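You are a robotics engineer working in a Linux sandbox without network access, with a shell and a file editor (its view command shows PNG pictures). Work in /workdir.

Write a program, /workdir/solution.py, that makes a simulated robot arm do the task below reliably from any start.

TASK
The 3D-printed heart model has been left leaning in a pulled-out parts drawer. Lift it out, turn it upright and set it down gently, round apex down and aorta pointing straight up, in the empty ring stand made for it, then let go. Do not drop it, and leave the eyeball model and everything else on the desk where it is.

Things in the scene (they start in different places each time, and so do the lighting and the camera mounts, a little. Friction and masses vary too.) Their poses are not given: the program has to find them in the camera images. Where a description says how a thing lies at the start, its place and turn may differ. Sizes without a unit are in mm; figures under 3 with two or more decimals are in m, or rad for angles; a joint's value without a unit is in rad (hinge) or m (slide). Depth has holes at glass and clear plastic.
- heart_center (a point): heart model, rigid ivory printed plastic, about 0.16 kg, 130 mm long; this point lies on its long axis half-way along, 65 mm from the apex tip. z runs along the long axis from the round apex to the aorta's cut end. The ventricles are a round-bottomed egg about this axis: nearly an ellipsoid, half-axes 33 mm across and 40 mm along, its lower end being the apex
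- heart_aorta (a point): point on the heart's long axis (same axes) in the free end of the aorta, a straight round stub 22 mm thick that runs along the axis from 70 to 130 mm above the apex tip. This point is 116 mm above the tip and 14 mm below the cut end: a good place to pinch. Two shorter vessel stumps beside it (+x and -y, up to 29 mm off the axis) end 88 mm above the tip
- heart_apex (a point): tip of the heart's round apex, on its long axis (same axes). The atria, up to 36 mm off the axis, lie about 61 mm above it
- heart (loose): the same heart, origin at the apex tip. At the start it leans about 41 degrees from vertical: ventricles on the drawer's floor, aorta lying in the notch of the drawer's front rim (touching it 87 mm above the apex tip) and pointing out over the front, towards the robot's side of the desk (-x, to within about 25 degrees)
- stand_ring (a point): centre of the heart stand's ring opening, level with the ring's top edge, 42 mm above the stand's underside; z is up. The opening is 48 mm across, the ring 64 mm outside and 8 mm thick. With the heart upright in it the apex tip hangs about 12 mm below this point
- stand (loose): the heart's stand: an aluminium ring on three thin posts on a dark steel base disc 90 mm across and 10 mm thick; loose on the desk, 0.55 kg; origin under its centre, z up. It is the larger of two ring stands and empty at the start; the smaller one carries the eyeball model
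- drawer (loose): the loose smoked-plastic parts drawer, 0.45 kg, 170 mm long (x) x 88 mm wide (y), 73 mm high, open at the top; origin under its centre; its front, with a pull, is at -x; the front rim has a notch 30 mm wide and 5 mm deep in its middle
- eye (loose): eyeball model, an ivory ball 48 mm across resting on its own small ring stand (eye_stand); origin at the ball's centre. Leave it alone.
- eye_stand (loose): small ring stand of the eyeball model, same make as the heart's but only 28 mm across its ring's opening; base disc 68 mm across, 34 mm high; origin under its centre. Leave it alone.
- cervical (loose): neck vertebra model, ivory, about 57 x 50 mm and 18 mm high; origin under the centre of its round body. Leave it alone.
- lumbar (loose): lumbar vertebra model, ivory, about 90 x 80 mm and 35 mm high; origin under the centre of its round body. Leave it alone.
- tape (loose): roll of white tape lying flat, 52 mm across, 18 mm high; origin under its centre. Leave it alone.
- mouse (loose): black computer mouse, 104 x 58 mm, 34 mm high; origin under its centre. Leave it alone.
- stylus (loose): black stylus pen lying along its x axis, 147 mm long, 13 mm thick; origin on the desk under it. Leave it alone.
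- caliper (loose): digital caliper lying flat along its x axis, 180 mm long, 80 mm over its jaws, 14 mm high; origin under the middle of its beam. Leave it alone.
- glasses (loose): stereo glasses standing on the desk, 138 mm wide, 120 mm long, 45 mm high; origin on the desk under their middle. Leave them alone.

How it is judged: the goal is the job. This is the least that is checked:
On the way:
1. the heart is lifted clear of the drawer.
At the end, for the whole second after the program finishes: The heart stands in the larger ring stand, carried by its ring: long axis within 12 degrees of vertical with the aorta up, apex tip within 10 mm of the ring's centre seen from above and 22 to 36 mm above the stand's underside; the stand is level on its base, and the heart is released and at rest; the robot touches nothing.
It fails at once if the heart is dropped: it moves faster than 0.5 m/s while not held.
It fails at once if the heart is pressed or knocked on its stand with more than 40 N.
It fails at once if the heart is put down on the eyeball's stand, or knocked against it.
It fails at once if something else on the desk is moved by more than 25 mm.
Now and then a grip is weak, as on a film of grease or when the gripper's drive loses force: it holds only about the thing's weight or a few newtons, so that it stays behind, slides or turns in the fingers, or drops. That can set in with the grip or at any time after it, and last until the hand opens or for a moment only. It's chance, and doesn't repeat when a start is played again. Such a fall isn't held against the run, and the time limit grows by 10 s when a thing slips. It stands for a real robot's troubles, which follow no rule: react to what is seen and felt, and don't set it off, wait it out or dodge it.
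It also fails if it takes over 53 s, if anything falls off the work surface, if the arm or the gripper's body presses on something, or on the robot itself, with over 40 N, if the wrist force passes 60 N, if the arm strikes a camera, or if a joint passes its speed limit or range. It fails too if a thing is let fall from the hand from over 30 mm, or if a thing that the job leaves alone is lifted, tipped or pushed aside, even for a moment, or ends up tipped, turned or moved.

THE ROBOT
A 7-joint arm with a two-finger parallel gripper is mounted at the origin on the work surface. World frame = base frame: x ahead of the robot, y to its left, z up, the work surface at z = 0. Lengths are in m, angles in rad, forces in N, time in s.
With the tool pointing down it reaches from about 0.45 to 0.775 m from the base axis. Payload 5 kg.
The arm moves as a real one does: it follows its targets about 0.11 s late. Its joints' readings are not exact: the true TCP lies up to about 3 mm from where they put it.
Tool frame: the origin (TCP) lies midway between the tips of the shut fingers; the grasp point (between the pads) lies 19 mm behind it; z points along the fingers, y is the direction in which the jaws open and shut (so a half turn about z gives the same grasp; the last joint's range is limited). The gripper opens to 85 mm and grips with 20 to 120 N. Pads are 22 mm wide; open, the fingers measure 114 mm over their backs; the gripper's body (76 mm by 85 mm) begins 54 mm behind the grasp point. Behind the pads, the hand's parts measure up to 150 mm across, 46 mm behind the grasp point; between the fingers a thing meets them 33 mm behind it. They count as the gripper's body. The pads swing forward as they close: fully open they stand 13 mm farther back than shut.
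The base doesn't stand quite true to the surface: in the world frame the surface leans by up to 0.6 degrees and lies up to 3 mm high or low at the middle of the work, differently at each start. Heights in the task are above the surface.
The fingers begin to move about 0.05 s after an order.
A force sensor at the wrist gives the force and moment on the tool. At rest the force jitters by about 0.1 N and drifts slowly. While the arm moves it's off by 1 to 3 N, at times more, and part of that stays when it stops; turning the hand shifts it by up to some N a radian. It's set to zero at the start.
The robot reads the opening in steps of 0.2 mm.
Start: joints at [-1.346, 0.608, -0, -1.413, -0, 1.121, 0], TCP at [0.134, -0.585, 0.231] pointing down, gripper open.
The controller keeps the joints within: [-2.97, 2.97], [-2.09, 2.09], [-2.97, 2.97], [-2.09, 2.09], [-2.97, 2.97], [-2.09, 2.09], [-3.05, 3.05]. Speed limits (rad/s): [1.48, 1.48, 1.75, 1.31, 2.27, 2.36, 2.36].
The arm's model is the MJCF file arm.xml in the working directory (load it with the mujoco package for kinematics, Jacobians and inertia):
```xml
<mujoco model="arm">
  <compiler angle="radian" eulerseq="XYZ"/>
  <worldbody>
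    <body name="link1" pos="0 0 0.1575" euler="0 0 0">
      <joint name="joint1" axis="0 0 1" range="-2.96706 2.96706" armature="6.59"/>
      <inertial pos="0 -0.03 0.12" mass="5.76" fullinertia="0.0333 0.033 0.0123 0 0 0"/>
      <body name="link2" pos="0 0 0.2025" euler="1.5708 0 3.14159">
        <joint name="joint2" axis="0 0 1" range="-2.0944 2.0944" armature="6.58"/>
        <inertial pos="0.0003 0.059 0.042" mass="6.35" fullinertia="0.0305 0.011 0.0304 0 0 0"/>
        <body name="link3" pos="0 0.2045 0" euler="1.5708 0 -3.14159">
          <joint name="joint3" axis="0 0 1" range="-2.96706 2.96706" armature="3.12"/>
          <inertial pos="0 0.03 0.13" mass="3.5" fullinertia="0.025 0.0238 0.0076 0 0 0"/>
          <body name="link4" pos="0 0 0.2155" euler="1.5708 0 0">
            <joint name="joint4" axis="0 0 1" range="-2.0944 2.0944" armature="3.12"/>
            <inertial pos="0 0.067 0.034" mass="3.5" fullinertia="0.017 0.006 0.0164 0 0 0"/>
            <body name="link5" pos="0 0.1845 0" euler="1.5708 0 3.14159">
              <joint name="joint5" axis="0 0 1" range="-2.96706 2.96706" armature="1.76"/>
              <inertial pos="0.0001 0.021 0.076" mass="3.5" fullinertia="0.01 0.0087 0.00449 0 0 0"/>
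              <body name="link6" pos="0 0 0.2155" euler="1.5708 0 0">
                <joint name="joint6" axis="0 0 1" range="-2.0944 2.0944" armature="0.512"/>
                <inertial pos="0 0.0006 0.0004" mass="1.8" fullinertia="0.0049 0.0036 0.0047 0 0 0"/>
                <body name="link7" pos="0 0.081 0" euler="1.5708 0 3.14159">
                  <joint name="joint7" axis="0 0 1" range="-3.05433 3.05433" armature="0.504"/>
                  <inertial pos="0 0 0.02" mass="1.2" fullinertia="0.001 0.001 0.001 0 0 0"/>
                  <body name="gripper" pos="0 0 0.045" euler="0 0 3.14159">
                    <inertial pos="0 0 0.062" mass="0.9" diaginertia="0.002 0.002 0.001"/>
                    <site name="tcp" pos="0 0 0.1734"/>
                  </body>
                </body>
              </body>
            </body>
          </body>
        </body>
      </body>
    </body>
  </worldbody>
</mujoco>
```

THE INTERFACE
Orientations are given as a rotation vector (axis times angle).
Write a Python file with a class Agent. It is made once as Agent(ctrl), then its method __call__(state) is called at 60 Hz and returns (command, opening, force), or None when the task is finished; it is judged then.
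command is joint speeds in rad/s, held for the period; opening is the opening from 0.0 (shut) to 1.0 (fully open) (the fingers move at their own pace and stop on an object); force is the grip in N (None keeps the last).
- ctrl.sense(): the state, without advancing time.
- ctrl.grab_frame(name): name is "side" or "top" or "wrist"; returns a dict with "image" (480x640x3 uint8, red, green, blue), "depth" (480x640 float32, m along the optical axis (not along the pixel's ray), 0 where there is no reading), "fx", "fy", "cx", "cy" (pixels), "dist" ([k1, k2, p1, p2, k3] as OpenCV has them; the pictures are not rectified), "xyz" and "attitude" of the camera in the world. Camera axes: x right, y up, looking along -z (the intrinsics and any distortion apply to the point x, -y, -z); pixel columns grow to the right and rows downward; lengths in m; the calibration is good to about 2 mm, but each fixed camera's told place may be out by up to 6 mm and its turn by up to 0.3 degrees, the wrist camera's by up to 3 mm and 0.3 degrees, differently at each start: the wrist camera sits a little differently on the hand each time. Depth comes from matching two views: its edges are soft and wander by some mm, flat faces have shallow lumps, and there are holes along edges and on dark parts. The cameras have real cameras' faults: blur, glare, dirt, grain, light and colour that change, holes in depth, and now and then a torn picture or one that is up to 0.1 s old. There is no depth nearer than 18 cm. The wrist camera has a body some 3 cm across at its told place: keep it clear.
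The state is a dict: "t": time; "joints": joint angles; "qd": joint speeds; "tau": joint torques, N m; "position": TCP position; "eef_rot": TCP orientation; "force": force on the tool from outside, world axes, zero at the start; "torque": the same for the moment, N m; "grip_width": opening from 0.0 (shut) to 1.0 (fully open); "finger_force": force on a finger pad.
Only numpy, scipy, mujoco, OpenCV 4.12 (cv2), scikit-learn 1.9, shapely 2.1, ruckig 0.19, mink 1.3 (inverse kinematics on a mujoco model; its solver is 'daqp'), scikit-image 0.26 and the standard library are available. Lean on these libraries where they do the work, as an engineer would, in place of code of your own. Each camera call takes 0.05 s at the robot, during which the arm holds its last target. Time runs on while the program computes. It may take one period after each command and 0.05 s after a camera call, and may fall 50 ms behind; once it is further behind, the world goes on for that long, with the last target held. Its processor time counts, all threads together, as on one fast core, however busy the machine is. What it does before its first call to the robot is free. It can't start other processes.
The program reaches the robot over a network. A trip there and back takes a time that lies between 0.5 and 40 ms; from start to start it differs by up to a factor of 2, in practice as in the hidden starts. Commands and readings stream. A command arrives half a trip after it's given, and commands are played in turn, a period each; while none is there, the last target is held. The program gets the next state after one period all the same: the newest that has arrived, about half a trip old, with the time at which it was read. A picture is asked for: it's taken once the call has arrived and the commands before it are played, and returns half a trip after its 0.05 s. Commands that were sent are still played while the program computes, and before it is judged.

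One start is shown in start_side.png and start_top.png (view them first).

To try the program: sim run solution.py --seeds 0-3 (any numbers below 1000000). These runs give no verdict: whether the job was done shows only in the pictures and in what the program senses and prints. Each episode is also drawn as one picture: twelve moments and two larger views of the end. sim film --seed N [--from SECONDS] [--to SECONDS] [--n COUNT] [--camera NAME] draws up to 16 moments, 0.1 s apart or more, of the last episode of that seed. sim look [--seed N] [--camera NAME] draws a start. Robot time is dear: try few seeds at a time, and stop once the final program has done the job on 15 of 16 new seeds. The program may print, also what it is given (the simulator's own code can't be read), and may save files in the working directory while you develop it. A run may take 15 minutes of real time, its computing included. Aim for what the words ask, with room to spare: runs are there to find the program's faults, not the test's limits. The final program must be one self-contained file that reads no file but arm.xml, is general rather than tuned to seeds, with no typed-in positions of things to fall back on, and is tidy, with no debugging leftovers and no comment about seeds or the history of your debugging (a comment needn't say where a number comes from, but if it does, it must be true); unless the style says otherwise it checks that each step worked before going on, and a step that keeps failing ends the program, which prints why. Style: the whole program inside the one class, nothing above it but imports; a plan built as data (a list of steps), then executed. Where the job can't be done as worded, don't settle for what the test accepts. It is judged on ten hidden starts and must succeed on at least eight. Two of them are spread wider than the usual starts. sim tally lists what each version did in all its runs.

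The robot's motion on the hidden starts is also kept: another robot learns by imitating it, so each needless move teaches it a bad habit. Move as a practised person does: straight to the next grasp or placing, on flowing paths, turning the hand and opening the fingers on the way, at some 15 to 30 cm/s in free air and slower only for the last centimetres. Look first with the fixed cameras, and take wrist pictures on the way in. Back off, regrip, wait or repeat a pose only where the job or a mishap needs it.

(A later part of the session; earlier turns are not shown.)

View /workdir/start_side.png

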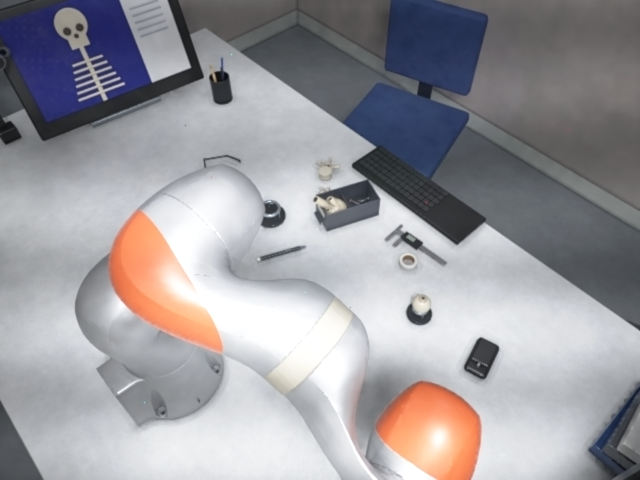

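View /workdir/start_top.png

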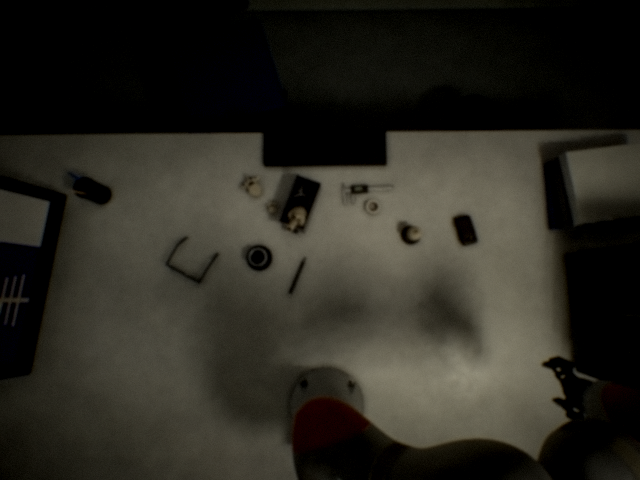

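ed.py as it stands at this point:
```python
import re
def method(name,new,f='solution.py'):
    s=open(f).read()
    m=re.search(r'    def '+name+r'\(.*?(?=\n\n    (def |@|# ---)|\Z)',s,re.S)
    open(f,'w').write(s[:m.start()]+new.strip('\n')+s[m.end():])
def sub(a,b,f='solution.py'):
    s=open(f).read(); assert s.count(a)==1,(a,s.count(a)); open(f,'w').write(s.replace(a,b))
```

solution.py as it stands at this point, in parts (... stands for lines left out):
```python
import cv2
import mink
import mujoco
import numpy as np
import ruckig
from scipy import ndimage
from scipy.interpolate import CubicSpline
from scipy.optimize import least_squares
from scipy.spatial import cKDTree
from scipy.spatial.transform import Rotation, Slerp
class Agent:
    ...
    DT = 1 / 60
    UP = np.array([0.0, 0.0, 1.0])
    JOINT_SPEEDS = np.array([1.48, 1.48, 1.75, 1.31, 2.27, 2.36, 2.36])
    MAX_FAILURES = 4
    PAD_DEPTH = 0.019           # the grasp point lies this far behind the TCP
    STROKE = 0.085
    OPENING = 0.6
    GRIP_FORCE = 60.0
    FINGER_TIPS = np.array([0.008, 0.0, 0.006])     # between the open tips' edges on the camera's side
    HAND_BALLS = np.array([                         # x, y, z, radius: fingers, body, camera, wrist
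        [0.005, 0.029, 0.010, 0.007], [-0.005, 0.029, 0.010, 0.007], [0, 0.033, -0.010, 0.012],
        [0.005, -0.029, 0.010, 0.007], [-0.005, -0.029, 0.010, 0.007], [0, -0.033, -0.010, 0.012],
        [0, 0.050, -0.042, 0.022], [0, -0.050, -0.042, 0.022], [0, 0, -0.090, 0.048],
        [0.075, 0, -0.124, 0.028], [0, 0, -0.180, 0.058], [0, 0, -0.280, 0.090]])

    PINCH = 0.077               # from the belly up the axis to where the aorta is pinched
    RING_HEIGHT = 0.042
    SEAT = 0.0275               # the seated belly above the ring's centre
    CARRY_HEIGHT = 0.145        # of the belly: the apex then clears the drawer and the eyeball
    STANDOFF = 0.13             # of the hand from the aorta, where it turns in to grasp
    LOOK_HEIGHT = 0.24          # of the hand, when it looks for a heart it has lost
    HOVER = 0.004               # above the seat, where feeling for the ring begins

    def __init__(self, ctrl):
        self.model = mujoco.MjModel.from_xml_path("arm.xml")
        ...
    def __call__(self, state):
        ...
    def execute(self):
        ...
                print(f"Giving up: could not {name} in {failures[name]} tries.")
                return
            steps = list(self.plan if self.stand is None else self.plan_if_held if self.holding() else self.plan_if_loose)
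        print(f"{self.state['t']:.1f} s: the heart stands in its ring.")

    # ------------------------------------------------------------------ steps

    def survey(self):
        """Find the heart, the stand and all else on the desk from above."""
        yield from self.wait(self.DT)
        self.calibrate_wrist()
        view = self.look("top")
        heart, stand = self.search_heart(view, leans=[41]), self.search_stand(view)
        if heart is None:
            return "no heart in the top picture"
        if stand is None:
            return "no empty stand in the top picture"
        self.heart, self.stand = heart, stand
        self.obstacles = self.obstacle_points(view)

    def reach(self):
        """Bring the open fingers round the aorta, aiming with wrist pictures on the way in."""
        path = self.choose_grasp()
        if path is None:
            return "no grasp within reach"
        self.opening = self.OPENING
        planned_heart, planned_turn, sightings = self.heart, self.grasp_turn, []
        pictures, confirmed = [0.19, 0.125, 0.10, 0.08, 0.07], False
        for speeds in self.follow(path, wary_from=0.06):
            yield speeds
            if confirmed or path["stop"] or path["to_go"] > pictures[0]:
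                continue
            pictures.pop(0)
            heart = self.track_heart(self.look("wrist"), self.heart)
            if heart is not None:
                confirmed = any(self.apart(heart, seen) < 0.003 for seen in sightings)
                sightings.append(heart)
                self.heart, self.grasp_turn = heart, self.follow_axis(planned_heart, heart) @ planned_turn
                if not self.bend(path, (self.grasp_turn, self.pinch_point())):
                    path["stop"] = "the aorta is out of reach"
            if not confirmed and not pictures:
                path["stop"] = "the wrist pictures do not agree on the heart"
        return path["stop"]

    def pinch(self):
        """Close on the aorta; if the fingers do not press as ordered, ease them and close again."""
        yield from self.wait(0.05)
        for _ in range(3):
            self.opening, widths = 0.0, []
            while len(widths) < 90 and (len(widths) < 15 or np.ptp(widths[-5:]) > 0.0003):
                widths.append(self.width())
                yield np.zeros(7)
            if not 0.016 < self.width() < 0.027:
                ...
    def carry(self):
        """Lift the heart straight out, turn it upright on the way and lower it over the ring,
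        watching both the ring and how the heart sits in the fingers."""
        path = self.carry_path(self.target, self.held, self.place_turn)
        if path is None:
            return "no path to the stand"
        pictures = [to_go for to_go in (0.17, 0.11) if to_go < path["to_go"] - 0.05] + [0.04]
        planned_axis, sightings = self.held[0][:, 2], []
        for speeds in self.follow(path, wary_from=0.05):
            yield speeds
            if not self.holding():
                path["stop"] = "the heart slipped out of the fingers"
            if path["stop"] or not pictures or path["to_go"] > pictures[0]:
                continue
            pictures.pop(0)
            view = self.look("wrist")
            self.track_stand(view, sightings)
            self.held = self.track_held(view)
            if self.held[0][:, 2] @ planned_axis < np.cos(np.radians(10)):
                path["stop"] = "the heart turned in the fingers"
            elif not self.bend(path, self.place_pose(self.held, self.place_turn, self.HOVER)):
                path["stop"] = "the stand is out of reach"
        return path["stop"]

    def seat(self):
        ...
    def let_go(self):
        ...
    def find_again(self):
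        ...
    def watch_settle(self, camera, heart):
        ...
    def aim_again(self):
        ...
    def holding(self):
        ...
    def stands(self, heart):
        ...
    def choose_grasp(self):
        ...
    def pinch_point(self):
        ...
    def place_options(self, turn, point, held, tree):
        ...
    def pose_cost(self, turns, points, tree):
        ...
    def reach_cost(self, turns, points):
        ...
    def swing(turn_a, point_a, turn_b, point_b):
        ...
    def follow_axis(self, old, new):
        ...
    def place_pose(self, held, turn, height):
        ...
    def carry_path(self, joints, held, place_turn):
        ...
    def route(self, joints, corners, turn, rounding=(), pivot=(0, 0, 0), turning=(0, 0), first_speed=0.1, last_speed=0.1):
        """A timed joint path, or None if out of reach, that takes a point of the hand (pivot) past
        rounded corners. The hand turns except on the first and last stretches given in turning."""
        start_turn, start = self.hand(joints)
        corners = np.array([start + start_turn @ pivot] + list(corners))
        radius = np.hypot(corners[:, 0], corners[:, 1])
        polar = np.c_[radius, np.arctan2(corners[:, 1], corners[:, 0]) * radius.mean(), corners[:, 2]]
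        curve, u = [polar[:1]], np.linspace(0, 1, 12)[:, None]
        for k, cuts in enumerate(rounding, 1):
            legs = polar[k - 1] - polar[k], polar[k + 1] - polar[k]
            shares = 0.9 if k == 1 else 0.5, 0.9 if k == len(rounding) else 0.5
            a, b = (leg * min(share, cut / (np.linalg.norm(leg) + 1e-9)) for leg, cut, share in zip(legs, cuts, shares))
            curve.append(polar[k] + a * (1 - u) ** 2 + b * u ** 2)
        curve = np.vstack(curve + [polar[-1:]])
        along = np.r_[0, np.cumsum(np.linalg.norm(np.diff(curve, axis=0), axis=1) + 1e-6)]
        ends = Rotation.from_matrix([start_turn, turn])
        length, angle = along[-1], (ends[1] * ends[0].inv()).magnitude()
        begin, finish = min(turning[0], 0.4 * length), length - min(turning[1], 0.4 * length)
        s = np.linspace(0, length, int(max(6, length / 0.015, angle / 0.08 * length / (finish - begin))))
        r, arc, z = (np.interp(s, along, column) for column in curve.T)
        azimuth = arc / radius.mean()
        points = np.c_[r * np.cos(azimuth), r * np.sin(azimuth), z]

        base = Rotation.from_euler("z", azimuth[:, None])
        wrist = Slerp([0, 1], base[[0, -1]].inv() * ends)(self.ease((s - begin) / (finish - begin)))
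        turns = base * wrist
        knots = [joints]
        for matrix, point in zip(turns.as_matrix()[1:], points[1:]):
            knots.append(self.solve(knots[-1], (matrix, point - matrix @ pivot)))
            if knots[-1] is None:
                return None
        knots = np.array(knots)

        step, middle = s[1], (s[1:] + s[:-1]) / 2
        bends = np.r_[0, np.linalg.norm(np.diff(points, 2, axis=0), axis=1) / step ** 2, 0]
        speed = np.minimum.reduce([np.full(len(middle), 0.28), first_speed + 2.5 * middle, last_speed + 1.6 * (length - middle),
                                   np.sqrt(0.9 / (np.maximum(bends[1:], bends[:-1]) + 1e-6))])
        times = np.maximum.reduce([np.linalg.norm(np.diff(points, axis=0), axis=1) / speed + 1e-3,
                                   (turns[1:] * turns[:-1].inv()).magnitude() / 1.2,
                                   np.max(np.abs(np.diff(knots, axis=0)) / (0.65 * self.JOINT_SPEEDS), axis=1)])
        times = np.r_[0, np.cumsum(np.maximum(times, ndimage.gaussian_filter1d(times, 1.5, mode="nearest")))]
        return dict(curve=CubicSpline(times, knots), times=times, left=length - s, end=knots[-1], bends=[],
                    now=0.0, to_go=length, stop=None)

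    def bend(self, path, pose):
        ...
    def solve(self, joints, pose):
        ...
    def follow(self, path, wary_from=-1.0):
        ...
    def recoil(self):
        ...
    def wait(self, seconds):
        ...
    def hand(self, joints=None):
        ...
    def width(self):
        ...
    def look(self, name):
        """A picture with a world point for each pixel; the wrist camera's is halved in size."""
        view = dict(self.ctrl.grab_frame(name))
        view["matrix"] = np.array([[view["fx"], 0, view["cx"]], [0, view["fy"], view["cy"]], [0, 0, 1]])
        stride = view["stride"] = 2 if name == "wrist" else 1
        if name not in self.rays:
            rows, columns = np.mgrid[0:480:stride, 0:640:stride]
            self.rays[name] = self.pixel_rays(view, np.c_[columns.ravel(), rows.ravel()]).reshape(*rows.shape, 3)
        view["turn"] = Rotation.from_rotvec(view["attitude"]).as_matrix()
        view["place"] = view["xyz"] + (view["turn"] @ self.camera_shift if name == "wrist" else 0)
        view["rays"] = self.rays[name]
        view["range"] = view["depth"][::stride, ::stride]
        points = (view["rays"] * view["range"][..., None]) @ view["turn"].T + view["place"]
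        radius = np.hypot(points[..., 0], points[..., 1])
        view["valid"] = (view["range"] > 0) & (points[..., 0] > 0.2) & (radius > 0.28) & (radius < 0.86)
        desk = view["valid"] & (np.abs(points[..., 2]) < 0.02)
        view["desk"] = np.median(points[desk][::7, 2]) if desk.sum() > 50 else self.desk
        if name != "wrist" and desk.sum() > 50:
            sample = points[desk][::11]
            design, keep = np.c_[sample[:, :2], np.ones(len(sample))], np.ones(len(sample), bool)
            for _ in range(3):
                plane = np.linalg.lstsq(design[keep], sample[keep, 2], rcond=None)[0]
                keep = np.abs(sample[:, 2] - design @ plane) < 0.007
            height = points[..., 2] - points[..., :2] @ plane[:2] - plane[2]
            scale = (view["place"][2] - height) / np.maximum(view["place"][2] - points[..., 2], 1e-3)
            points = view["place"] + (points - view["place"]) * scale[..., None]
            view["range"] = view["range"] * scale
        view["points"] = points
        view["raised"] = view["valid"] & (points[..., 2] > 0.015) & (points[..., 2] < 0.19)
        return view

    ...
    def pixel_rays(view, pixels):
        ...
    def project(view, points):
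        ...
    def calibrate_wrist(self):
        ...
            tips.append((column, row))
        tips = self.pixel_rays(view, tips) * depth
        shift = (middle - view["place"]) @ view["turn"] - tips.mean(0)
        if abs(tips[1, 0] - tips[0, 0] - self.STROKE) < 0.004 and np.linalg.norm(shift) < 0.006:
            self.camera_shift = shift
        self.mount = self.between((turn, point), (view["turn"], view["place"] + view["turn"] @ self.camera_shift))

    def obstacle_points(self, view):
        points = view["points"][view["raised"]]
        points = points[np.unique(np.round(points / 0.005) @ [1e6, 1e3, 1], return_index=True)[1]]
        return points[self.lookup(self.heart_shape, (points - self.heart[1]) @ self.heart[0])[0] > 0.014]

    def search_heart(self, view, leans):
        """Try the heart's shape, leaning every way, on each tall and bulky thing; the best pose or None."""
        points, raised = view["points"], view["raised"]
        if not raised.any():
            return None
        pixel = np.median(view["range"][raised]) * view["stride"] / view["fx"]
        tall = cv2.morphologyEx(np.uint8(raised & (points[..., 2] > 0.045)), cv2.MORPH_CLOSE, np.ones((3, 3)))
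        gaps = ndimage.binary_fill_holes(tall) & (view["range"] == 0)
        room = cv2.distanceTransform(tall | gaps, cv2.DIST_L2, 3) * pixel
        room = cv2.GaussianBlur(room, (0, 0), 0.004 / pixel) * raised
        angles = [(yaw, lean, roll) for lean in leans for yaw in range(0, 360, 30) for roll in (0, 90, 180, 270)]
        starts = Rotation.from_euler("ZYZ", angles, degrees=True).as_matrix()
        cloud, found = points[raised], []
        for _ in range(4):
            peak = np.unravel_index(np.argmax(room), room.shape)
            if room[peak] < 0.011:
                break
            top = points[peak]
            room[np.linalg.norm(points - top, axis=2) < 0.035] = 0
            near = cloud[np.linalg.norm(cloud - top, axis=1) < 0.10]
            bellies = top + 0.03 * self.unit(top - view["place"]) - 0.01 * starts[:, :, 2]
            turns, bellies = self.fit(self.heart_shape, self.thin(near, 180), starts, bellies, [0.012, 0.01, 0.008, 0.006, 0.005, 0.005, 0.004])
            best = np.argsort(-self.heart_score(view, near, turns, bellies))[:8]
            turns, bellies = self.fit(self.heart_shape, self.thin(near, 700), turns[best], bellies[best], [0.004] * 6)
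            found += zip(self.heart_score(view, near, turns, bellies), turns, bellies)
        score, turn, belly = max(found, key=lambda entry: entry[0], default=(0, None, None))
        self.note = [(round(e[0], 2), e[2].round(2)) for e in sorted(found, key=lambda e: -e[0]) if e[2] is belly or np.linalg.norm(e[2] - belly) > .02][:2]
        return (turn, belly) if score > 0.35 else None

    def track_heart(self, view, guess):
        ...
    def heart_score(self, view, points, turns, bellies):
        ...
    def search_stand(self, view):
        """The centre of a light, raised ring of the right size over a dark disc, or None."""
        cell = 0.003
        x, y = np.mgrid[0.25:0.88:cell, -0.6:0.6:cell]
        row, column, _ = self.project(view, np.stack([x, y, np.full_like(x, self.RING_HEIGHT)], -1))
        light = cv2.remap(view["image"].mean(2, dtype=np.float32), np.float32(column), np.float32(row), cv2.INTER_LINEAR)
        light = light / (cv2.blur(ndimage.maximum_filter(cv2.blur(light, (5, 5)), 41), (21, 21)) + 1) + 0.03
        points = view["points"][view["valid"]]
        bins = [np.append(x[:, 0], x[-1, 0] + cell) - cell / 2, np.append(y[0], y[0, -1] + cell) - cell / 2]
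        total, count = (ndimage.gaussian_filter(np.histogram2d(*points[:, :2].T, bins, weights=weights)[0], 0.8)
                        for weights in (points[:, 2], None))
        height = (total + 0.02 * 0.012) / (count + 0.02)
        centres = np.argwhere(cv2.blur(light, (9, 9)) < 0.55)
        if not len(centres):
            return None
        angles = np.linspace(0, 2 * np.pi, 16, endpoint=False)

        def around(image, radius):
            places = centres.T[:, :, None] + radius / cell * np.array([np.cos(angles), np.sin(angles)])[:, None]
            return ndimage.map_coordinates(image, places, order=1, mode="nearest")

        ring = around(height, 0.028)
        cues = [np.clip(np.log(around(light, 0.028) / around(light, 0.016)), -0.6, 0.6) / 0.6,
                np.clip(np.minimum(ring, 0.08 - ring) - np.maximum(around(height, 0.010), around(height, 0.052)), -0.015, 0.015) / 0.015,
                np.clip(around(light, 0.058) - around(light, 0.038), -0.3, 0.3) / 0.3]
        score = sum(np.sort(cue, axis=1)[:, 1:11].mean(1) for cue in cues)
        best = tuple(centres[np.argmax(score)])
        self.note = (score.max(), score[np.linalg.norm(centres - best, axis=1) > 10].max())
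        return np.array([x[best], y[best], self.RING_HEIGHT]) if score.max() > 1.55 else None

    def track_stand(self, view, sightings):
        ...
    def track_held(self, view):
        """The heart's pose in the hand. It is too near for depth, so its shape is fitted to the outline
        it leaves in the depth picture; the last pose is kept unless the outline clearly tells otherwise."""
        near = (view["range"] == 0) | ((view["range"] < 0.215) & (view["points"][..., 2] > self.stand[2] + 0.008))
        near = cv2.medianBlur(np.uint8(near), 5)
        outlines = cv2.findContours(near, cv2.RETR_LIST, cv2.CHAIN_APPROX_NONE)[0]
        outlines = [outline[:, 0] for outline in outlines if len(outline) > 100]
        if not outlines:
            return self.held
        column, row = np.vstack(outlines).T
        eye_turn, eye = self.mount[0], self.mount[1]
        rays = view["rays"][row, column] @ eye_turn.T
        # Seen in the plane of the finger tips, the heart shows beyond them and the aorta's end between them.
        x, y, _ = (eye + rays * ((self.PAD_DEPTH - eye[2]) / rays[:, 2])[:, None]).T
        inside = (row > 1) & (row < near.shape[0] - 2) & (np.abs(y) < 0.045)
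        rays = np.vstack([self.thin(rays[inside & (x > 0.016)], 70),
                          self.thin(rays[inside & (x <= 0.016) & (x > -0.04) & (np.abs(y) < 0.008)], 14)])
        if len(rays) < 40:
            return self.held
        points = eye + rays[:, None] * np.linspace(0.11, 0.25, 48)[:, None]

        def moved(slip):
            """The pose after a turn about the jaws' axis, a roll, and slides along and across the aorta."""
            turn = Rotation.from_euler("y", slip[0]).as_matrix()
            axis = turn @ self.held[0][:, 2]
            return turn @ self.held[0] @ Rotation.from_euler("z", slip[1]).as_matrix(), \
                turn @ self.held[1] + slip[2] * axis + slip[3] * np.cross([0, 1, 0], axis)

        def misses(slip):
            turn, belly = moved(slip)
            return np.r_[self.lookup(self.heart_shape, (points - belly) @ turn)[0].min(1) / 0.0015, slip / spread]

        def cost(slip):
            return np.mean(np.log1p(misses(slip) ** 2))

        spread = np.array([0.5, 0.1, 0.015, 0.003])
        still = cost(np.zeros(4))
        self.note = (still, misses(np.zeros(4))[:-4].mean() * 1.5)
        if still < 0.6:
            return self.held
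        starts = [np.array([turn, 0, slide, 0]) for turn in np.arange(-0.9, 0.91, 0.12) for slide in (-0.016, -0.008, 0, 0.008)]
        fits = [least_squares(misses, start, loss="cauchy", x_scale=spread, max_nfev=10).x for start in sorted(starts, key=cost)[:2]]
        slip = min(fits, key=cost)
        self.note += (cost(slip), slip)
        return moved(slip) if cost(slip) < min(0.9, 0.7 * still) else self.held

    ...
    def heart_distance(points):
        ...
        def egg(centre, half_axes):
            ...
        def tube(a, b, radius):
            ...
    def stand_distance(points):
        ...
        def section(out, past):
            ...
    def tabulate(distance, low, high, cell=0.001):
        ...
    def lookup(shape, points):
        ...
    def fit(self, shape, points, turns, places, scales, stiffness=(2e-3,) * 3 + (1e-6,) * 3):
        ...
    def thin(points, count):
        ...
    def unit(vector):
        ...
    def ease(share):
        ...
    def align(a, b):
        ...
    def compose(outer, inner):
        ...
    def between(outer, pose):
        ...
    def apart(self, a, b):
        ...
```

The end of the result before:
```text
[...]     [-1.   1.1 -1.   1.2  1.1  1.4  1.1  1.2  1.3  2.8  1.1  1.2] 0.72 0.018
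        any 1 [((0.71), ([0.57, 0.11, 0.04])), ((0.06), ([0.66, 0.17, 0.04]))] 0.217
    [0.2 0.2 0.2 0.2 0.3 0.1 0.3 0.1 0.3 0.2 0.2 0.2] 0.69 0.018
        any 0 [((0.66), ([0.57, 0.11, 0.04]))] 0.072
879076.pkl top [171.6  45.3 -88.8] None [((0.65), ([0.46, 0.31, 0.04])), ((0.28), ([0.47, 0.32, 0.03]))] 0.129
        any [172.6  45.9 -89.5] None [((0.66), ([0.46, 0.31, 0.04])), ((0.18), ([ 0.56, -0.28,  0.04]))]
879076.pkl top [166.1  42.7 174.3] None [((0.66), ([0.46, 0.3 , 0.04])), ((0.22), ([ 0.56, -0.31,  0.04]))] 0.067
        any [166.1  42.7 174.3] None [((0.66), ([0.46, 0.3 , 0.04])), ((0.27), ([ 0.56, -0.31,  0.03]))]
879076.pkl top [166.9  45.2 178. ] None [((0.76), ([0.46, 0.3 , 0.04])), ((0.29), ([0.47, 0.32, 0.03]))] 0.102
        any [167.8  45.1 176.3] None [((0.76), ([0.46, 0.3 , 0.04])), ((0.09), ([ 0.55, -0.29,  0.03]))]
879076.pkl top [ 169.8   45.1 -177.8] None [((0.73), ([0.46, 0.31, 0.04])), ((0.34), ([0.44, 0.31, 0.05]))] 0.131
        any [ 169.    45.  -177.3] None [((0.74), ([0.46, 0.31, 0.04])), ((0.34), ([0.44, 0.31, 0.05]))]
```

```bash
cd /workdir; cat > e5.py <<'E'
from ed import *
sub("(points[..., 0] > 0.2) & (radius > 0.28) & (radius < 0.86)","(points[..., 0] > 0.15) & (np.abs(points[..., 1]) < 0.7) & (radius > 0.28) & (radius < 0.88)")
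sub("score > 0.35 else","score > 0.42 else")
sub("CARRY_HEIGHT = 0.145","CARRY_HEIGHT = 0.15 ")
method('survey','''
    def survey(self):
        """Find the heart, the stand and all else on the desk from above, or failing that from the side."""
        yield from self.wait(self.DT)
        self.calibrate_wrist()
        top = self.look("top")
        heart, stand = self.search_heart(top, leans=[41]), self.search_stand(top)
        if heart is None or stand is None:
            side = self.look("side")
            heart = heart or self.search_heart(side, leans=[41])
            stand = self.search_stand(side) if stand is None else stand
        if heart is None or stand is None:
            return f"the fixed cameras do not show the {'heart' if heart is None else 'empty stand'}"
        self.heart, self.stand = heart, stand
        self.obstacles = self.obstacle_points(top)
''')
method('reach','''
    def reach(self):
        """Bring the open fingers round the aorta, aiming with wrist pictures on the way in until two agree."""
        path = self.choose_grasp()
        if path is None:
            return "no grasp within reach"
        self.opening = self.OPENING
        planned_heart, planned_turn = self.heart, self.grasp_turn
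        body = self.heart[1] + np.outer([-0.01, 0.03, self.PINCH], self.heart[0][:, 2])
        due, sightings, confirmed = 0.19, [], False
        for speeds in self.follow(path, wary_from=0.06):
            yield speeds
            if confirmed or path["stop"] or path["to_go"] > due:
                continue
            if path["to_go"] > 0.10 and self.share_in_view(*self.hand(), body) < 1:
                continue
            due = min(0.125, path["to_go"] - 0.02)
            heart = self.track_heart(self.look("wrist"), self.heart)
            if heart is not None:
                confirmed = any(self.apart(heart, seen) < 0.003 for seen in sightings)
                sightings.append(heart)
                self.heart, self.grasp_turn = heart, self.follow_axis(planned_heart, heart) @ planned_turn
                if not self.bend(path, (self.grasp_turn, self.pinch_point())):
                    path["stop"] = "the aorta is out of reach"
            if not confirmed and due < 0.045:
                path["stop"] = "the wrist pictures do not agree on the heart"
        return path["stop"]
''')
sub('''        pictures = [to_go for to_go in (0.17, 0.11) if to_go < path["to_go"] - 0.05] + [0.04]
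''','''        angles = np.linspace(0, 2 * np.pi, 16, endpoint=False)
        ring = self.stand + 0.036 * np.c_[np.cos(angles), np.sin(angles), 0 * angles]
        shares = ndimage.uniform_filter1d(self.share_in_view(*path["hands"], ring, self.held), 3)
        best = path["left"][np.argmax((shares - 0.5 * path["left"]) * (path["left"] > 0.07))]
        pictures = [best - 0.015, 0.04] if 0.07 < best < path["to_go"] - 0.03 else [0.04]
''')
sub('''        knots = [joints]
        for matrix, point in zip(turns.as_matrix()[1:], points[1:]):
            knots.append(self.solve(knots[-1], (matrix, point - matrix @ pivot)))
''','''        hands, knots = (turns.as_matrix(), points - turns.apply(pivot)), [joints]
        for pose in list(zip(*hands))[1:]:
            knots.append(self.solve(knots[-1], pose))
''')
sub("left=length - s, end=knots[-1], bends=[],\n                    now","left=length - s, hands=hands, end=knots[-1],\n                    bends=[], now")
sub('''    def obstacle_points(''','''    def share_in_view(self, turns, places, targets, held=None):
        """For hand poses, the share of some points that the wrist camera would see past the hand and its load."""
        eye_turn, eye = self.mount
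        rays = (targets - places[..., None, :]) @ turns - eye
        across, up, back = np.moveaxis(rays @ eye_turn, -1, 0)
        x, y = self.at_finger_tips(rays)
        seen = (np.abs(across) < -0.6 * back) & (up < -0.38 * back) & (up > 0.5 * back)
        if held is None:
            return np.mean(seen & ((x > 0.014) | ((np.abs(y) < 0.02) & (x > -0.03))), axis=-1)
        for along in (0, 0.025):
            centre = held[1] + along * held[0][:, 2] - eye
            seen &= np.linalg.norm(np.cross(rays, centre), axis=-1) > 0.037 * np.linalg.norm(rays, axis=-1)
        return np.mean(seen & (x > 0.014 - np.maximum(0, np.abs(y) - 0.025)), axis=-1)

    def at_finger_tips(self, rays):
        """The hand's x and y where rays from the wrist camera cross the plane of the finger tips."""
        eye = self.mount[1]
        scale = (self.PAD_DEPTH - eye[2]) / np.maximum(rays[..., 2], 1e-6)
        return eye[0] + scale * rays[..., 0], eye[1] + scale * rays[..., 1]

    def obstacle_points(''')
sub('''        x, y, _ = (eye + rays * ((self.PAD_DEPTH - eye[2]) / rays[:, 2])[:, None]).T
''','''        x, y = self.at_finger_tips(rays)
''')
sub("eye_turn, eye = self.mount[0], self.mount[1]","eye_turn, eye = self.mount")
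sub("        h=super().track_stand(*a,**k);","        s.note=None; h=super().track_stand(*a,**k);",'dbg.txt')
sub("        if r is None: pickle","        if r is None:\n            s.step='end'; s.look('top'); s.look('side')\n        if r is None: pickle",'dbg.txt')
sub("search',s.p(h))","search',s.p(h),s.note if h else '')",'dbg.txt')
E
python e5.py; cat > go.sh <<'E'
( cat solution.py; echo "TAG='$1'"; cat dbg.txt; [ -n "$3" ] && cat $3 ) > dbg.py
sim run dbg.py --seeds $2 2>&1 | sed 's/np.float64//g;s/np.int64//g;s/array//g;s/(//g;s/)//g;s/forces smoothed.*limit//' | sed -E 's/([0-9]\.[0-9]{4})[0-9]+/\1/g' | grep -v 'printed:\|drawn' | tee log_$1.txt
E
bash go.sh c 8-15
```

```text
seed 8: ran 13.7 s, 0.25 s of it while the program computed
  peaks : {'wrist_N': 4.79, 'joint_speed': 0.53}
    data/r_c_1799214100087.pkl
    [0.00] survey the desk
       search [171.6,  45.3, -88.7], [455.6, 307.8,  42.2] [0.65, [0.46, 0.31, 0.04], 0.31, [0.44, 0.32, 0.05]]
       search stand [ 0.472 -0.03   0.042] 2.6885, 1.3149
    [0.02] reach for the aorta
       heart [170.4,  41.4, 176.9], [455.4, 308.4,  40.2] 0.74
       heart [171.5,  41.6, 176.8], [456. , 308.8,  40.1] 0.76
    [6.03] pinch the aorta
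    [6.44] carry the heart to its stand
       stand None [ 0.4659, -0.0228,  0.0448], 7, 0.8858, 0.0039
       held 30.0, [38.5,  0. , 66.7] was 30.0 [38.5  0.  66.7] 0.2604, 0.5584
       stand None [ 0.4657, -0.0218,  0.0447], 8, 0.9063, 0.0039
       held 30.0, [38.5,  0. , 66.7] was 30.0 [38.5  0.  66.7] 0.2144, 0.4024
    [10.09] seat the heart
       held 30.0, [38.5,  0. , 66.7] was 30.0 [38.5  0.  66.7] 0.1828, 0.1699
    [10.89] let go
       heart [-124.1,    0.4,   67.3], [466.1, -23. ,  71.4] 0.74
    12.2 s: the heart stands in its ring.
seed 9: ran 12.67 s, 0.22 s of it while the program computed
  peaks : {'wrist_N': 3.83, 'joint_speed': 0.65}
    data/r_c_1799214100132.pkl
    [0.00] survey the desk
       search [160.8,  45.2, 174.2], [574.6,  21.5,  42.3] [0.71, [0.57, 0.02, 0.04], 0.28, [0.64, 0.32, 0.03]]
       search stand [ 0.571 -0.336  0.042] 2.8212, 1.4317
    [0.02] reach for the aorta
       heart [164.8,  41.6, 176.9], [564.4,  20. ,  37.8] 0.72
       heart [165.3,  41.7, 176.7], [564.9,  20.4,  37.8] 0.69
    [4.83] pinch the aorta
    [5.24] carry the heart to its stand
       stand None [ 0.5639, -0.3342,  0.0434], 7, 0.8740, 0.0017
       held 30.0, [38.5,  0. , 66.7] was 30.0 [38.5  0.  66.7] 0.3474, 0.9002
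       stand None [ 0.5637, -0.3338,  0.0437], 6, 0.9031, 0.0019
       held 30.0, [38.5,  0. , 66.7] was 30.0 [38.5  0.  66.7] 0.2928, 0.7372
    [9.11] seat the heart
       held 30.0, [38.5,  0. , 66.7] was 30.0 [38.5  0.  66.7] 0.2495, 0.4701
    [9.84] let go
       heart [173.6,   0.3, 104.1], [ 563.9, -335.3,   70.5] 0.78
    11.2 s: the heart stands in its ring.
seed 10: ran 12.27 s, 0.17 s of it while the program computed
  peaks : {'wrist_N': 4.38, 'joint_speed': 0.65}
    data/r_c_1799214100223.pkl
    [0.00] survey the desk
       search [-176.2,   44.7, -176.8], [555.6,  37.4,  37.4] [0.58, [0.56, 0.04, 0.04], -0.05, [0.58, 0.3 , 0.03]]
       search stand [ 0.553 -0.312  0.042] 2.9904, 1.3932
    [0.02] reach for the aorta
       heart [-177.6,   41.1, -171.5], [549.1,  39.1,  39.6] 0.78
       heart [-177.4,   41.2, -172.6], [549.4,  39. ,  39.4] 0.8
    [4.71] pinch the aorta
    [5.12] carry the heart to its stand
       stand None [ 0.548 , -0.3113,  0.0403], 12, 0.9186, 0.0016
       held 40.0, [49.5,  0. , 59. ] was 40.0 [49.5  0.  59. ] 0.2421, 0.3768
       stand None [ 0.5484, -0.3111,  0.042 ], 4, 0.7891, 0.0016
       held 40.0, [49.5,  0. , 59. ] was 40.0 [49.5  0.  59. ] 0.2715, 0.4632
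    [8.93] seat the heart
       held 40.0, [49.5,  0. , 59. ] was 40.0 [49.5  0.  59. ] 0.4887, 0.8627
    [9.39] let go
       heart [116.1,   0.7, -90.3], [ 548.6, -311.1,   68.7] 0.79
    10.8 s: the heart stands in its ring.
seed 11: ran 2.77 s, 0.6 s of it while the program computed
  peaks : {'wrist_N': 0.04, 'joint_speed': 0.0}
    data/r_c_1799214100232.pkl
    [0.00] survey the desk
       search [ 147.5,   46.6, -176.1], [447. , 220.8,  38.4] [0.8, [0.45, 0.22, 0.04], 0.01, [ 0.57, -0.28,  0.03]]
       search stand None 0.5359, 0.3470
       search stand None 0.7426, 0.6467
    0.0 s: could not survey the desk: the fixed cameras do not show the empty stand
    [0.02] survey the desk
       search [ 153.7,   42.3, -174.8], [445.5, 221.3,  36.1] [0.72, [0.45, 0.22, 0.04], -0.03, [ 0.58, -0.28,  0.03]]
       search stand None 0.5167, 0.4790
       search stand None 0.7457, 0.7322
    0.4 s: could not survey the desk: the fixed cameras do not show the empty stand
    [0.39] survey the desk
       search [150.4,  43.1, 171.5], [448.6, 221.3,  37. ] [0.78, [0.45, 0.22, 0.04], -0.03, [ 0.56, -0.29,  0.03]]
       search stand None 0.6048, 0.4125
       search stand None 0.7748, 0.7326
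    0.7 s: could not survey the desk: the fixed cameras do not show the empty stand
    [0.67] survey the desk
       search [ 153.4,   47.7, -177.4], [451.5, 221.1,  34.7] [0.69, [0.45, 0.22, 0.03]]
       search stand None 0.5860, 0.3384
       search stand None 0.7450, 0.7405
    1.0 s: could not survey the desk: the fixed cameras do not show the empty stand
    Giving up: could not survey the desk in 4 tries.
seed 12: ran 13.06 s, 0.28 s of it while the program computed
  peaks : {'wrist_N': 4.96, 'joint_speed': 0.65}
    data/r_c_1799214119056.pkl
    [0.00] survey the desk
       search [173.4,  45.6, 172. ], [569.1, 143.6,  37.2] [0.7, [0.57, 0.14, 0.04], 0.29, [0.58, 0.13, 0.02]]
       search stand [ 0.646 -0.234  0.042] 2.3647, 1.1333
    [0.02] reach for the aorta
       heart [170.8,  42.2, 174.3], [562.5, 139.1,  40.6] 0.74
       heart [170.8,  42.1, 174.8], [562.5, 139. ,  40.8] 0.76
    [5.26] pinch the aorta
    [5.67] carry the heart to its stand
       stand None [ 0.6452, -0.2347,  0.0464], 6, 0.8678, 0.0048
       held 30.0, [38.5,  0. , 66.7] was 30.0 [38.5  0.  66.7] 0.3708, 0.8466
       stand None [ 0.6451, -0.2343,  0.0468], 6, 0.8642, 0.0050
       held 30.0, [38.5,  0. , 66.7] was 30.0 [38.5  0.  66.7] 0.3834, 0.7591
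    [9.54] seat the heart
       held 30.0, [38.5,  0. , 66.7] was 30.0 [38.5  0.  66.7] 0.2767, 0.5949
    [10.19] let go
       heart [  80.5,    0.5, -168.1], [ 644.8, -236.1,   73.9] 0.76
    11.5 s: the heart stands in its ring.
seed 13: ran 14.03 s, 0.38 s of it while the program computed
  peaks : {'wrist_N': 4.01, 'joint_speed': 0.65}
    data/r_c_1799214139584.pkl
    [0.00] survey the desk
       search [169.6,  44.9, 167.6], [ 549.4, -100.8,   39. ] [0.79, [ 0.55, -0.1 ,  0.04], -0.08, [0.54, 0.37, 0.04]]
       search stand [ 0.565 -0.213  0.042] 2.9032, 1.2649
    [0.02] reach for the aorta
       heart [176.5,  41.5, 170.6], [ 539.7, -100.3,   40.9] 0.7
       heart [176.9,  41.4, 169.6], [ 539.5, -100.3,   40.9] 0.77
    [4.32] pinch the aorta
    [4.73] carry the heart to its stand
       stand None [ 0.5581, -0.215 ,  0.0433], 10, 0.9048, 0.0028
       held 40.0, [49.5,  0. , 59. ] was 40.0 [49.5  0.  59. ] 0.2693, 0.5243
       stand None [ 0.5597, -0.2159,  0.0443], 4, 0.8028, 0.0048
       held 40.0, [49.5,  0. , 59. ] was 40.0 [49.5  0.  59. ] 0.3092, 0.6483
    [8.02] seat the heart
       held 40.0, [49.5,  0. , 59. ] was 40.0 [49.5  0.  59. ] 0.4608, 0.9362
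    [8.80] let go
       heart None 0.26
       heart None 0.26
       heart None 0.26
    10.5 s: could not let go: the heart is not seen upright in the ring
    [10.47] find the heart again
       search [ 26.6,   0.4, -93.5], [ 558. , -214.7,   69.8] [0.52, [ 0.56, -0.21,  0.07]]
       heart [  53.4,    0.5, -120.1], [ 558. , -215.1,   69.8] 0.51
       stand None None
    12.6 s: the heart stands in its ring.
seed 14: ran 13.01 s, 0.24 s of it while the program computed
  peaks : {'wrist_N': 3.98, 'joint_speed': 0.65}
    data/r_c_1799214139692.pkl
    [0.00] survey the desk
       search [160.9,  40.6, 173.7], [481.4, 108.9,  35.9] [0.8, [0.48, 0.11, 0.04], -0.1, [ 0.55, -0.27,  0.03]]
       search stand [0.568 0.321 0.042] 2.7642, 1.1730
    [0.02] reach for the aorta
       heart [161. ,  41.7, 170.6], [482.3, 106.2,  40.5] 0.82
       heart [161.2,  41.9, 171. ], [482.1, 106.1,  40.4] 0.79
    [5.12] pinch the aorta
    [5.53] carry the heart to its stand
       stand None [0.5692, 0.3141, 0.0439], 12, 0.8826, 0.0024
       held 40.0, [49.5,  0. , 59. ] was 40.0 [49.5  0.  59. ] 0.1905, 0.2655
       stand None [0.5719, 0.3129, 0.0444], 4, 0.8301, 0.0028
       held 40.0, [49.5,  0. , 59. ] was 40.0 [49.5  0.  59. ] 0.2964, 0.5530
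    [9.11] seat the heart
       held 40.0, [49.5,  0. , 59. ] was 40.0 [49.5  0.  59. ] 0.4551, 0.7565
    [10.19] let go
       heart [-125.5,    0.7,   82.6], [571.8, 312.8,  71. ] 0.81
    11.5 s: the heart stands in its ring.
seed 15: ran 13.94 s, 0.25 s of it while the program computed
  peaks : {'wrist_N': 4.3, 'joint_speed': 0.65}
    data/r_c_1799214140357.pkl
    [0.00] survey the desk
       search [-138.4,   43.9,  178.1], [525.8, 326.4,  39. ] [0.65, [0.53, 0.33, 0.04], -0.21, [ 0.6 , -0.22,  0.03]]
       search stand [0.55  0.075 0.042] 2.9263, 1.0019
    [0.02] reach for the aorta
       heart [-138.9,   41.9,  167.9], [522.5, 324.9,  41.6] 0.77
       heart [-138.7,   41.8,  167.3], [522.6, 324.6,  41.4] 0.79
    [5.88] pinch the aorta
    [6.29] carry the heart to its stand
       stand None [0.547 , 0.0761, 0.0416], 12, 0.9021, 0.0021
       held 34.3, [45.8,  0. , 64.5] was 40.0 [49.5  0.  59. ] 0.8235, -1.3006, 0.2065, [-0.099 ,  0.0066, -0.0021, -0.0015]
       stand None [0.5482, 0.0775, 0.0423], 4, 0.8633, 0.0010
       held 34.3, [45.8,  0. , 64.5] was 34.3 [45.8  0.  64.5] 0.2333, 0.3274
    [9.76] seat the heart
       held 34.3, [45.8,  0. , 64.5] was 34.3 [45.8  0.  64.5] 0.1874, 0.0136
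    [11.12] let go
       heart [ 127.7,    0.6, -128.9], [548.8,  76.7,  69.2] 0.77
    12.5 s: the heart stands in its ring.
8 run
```

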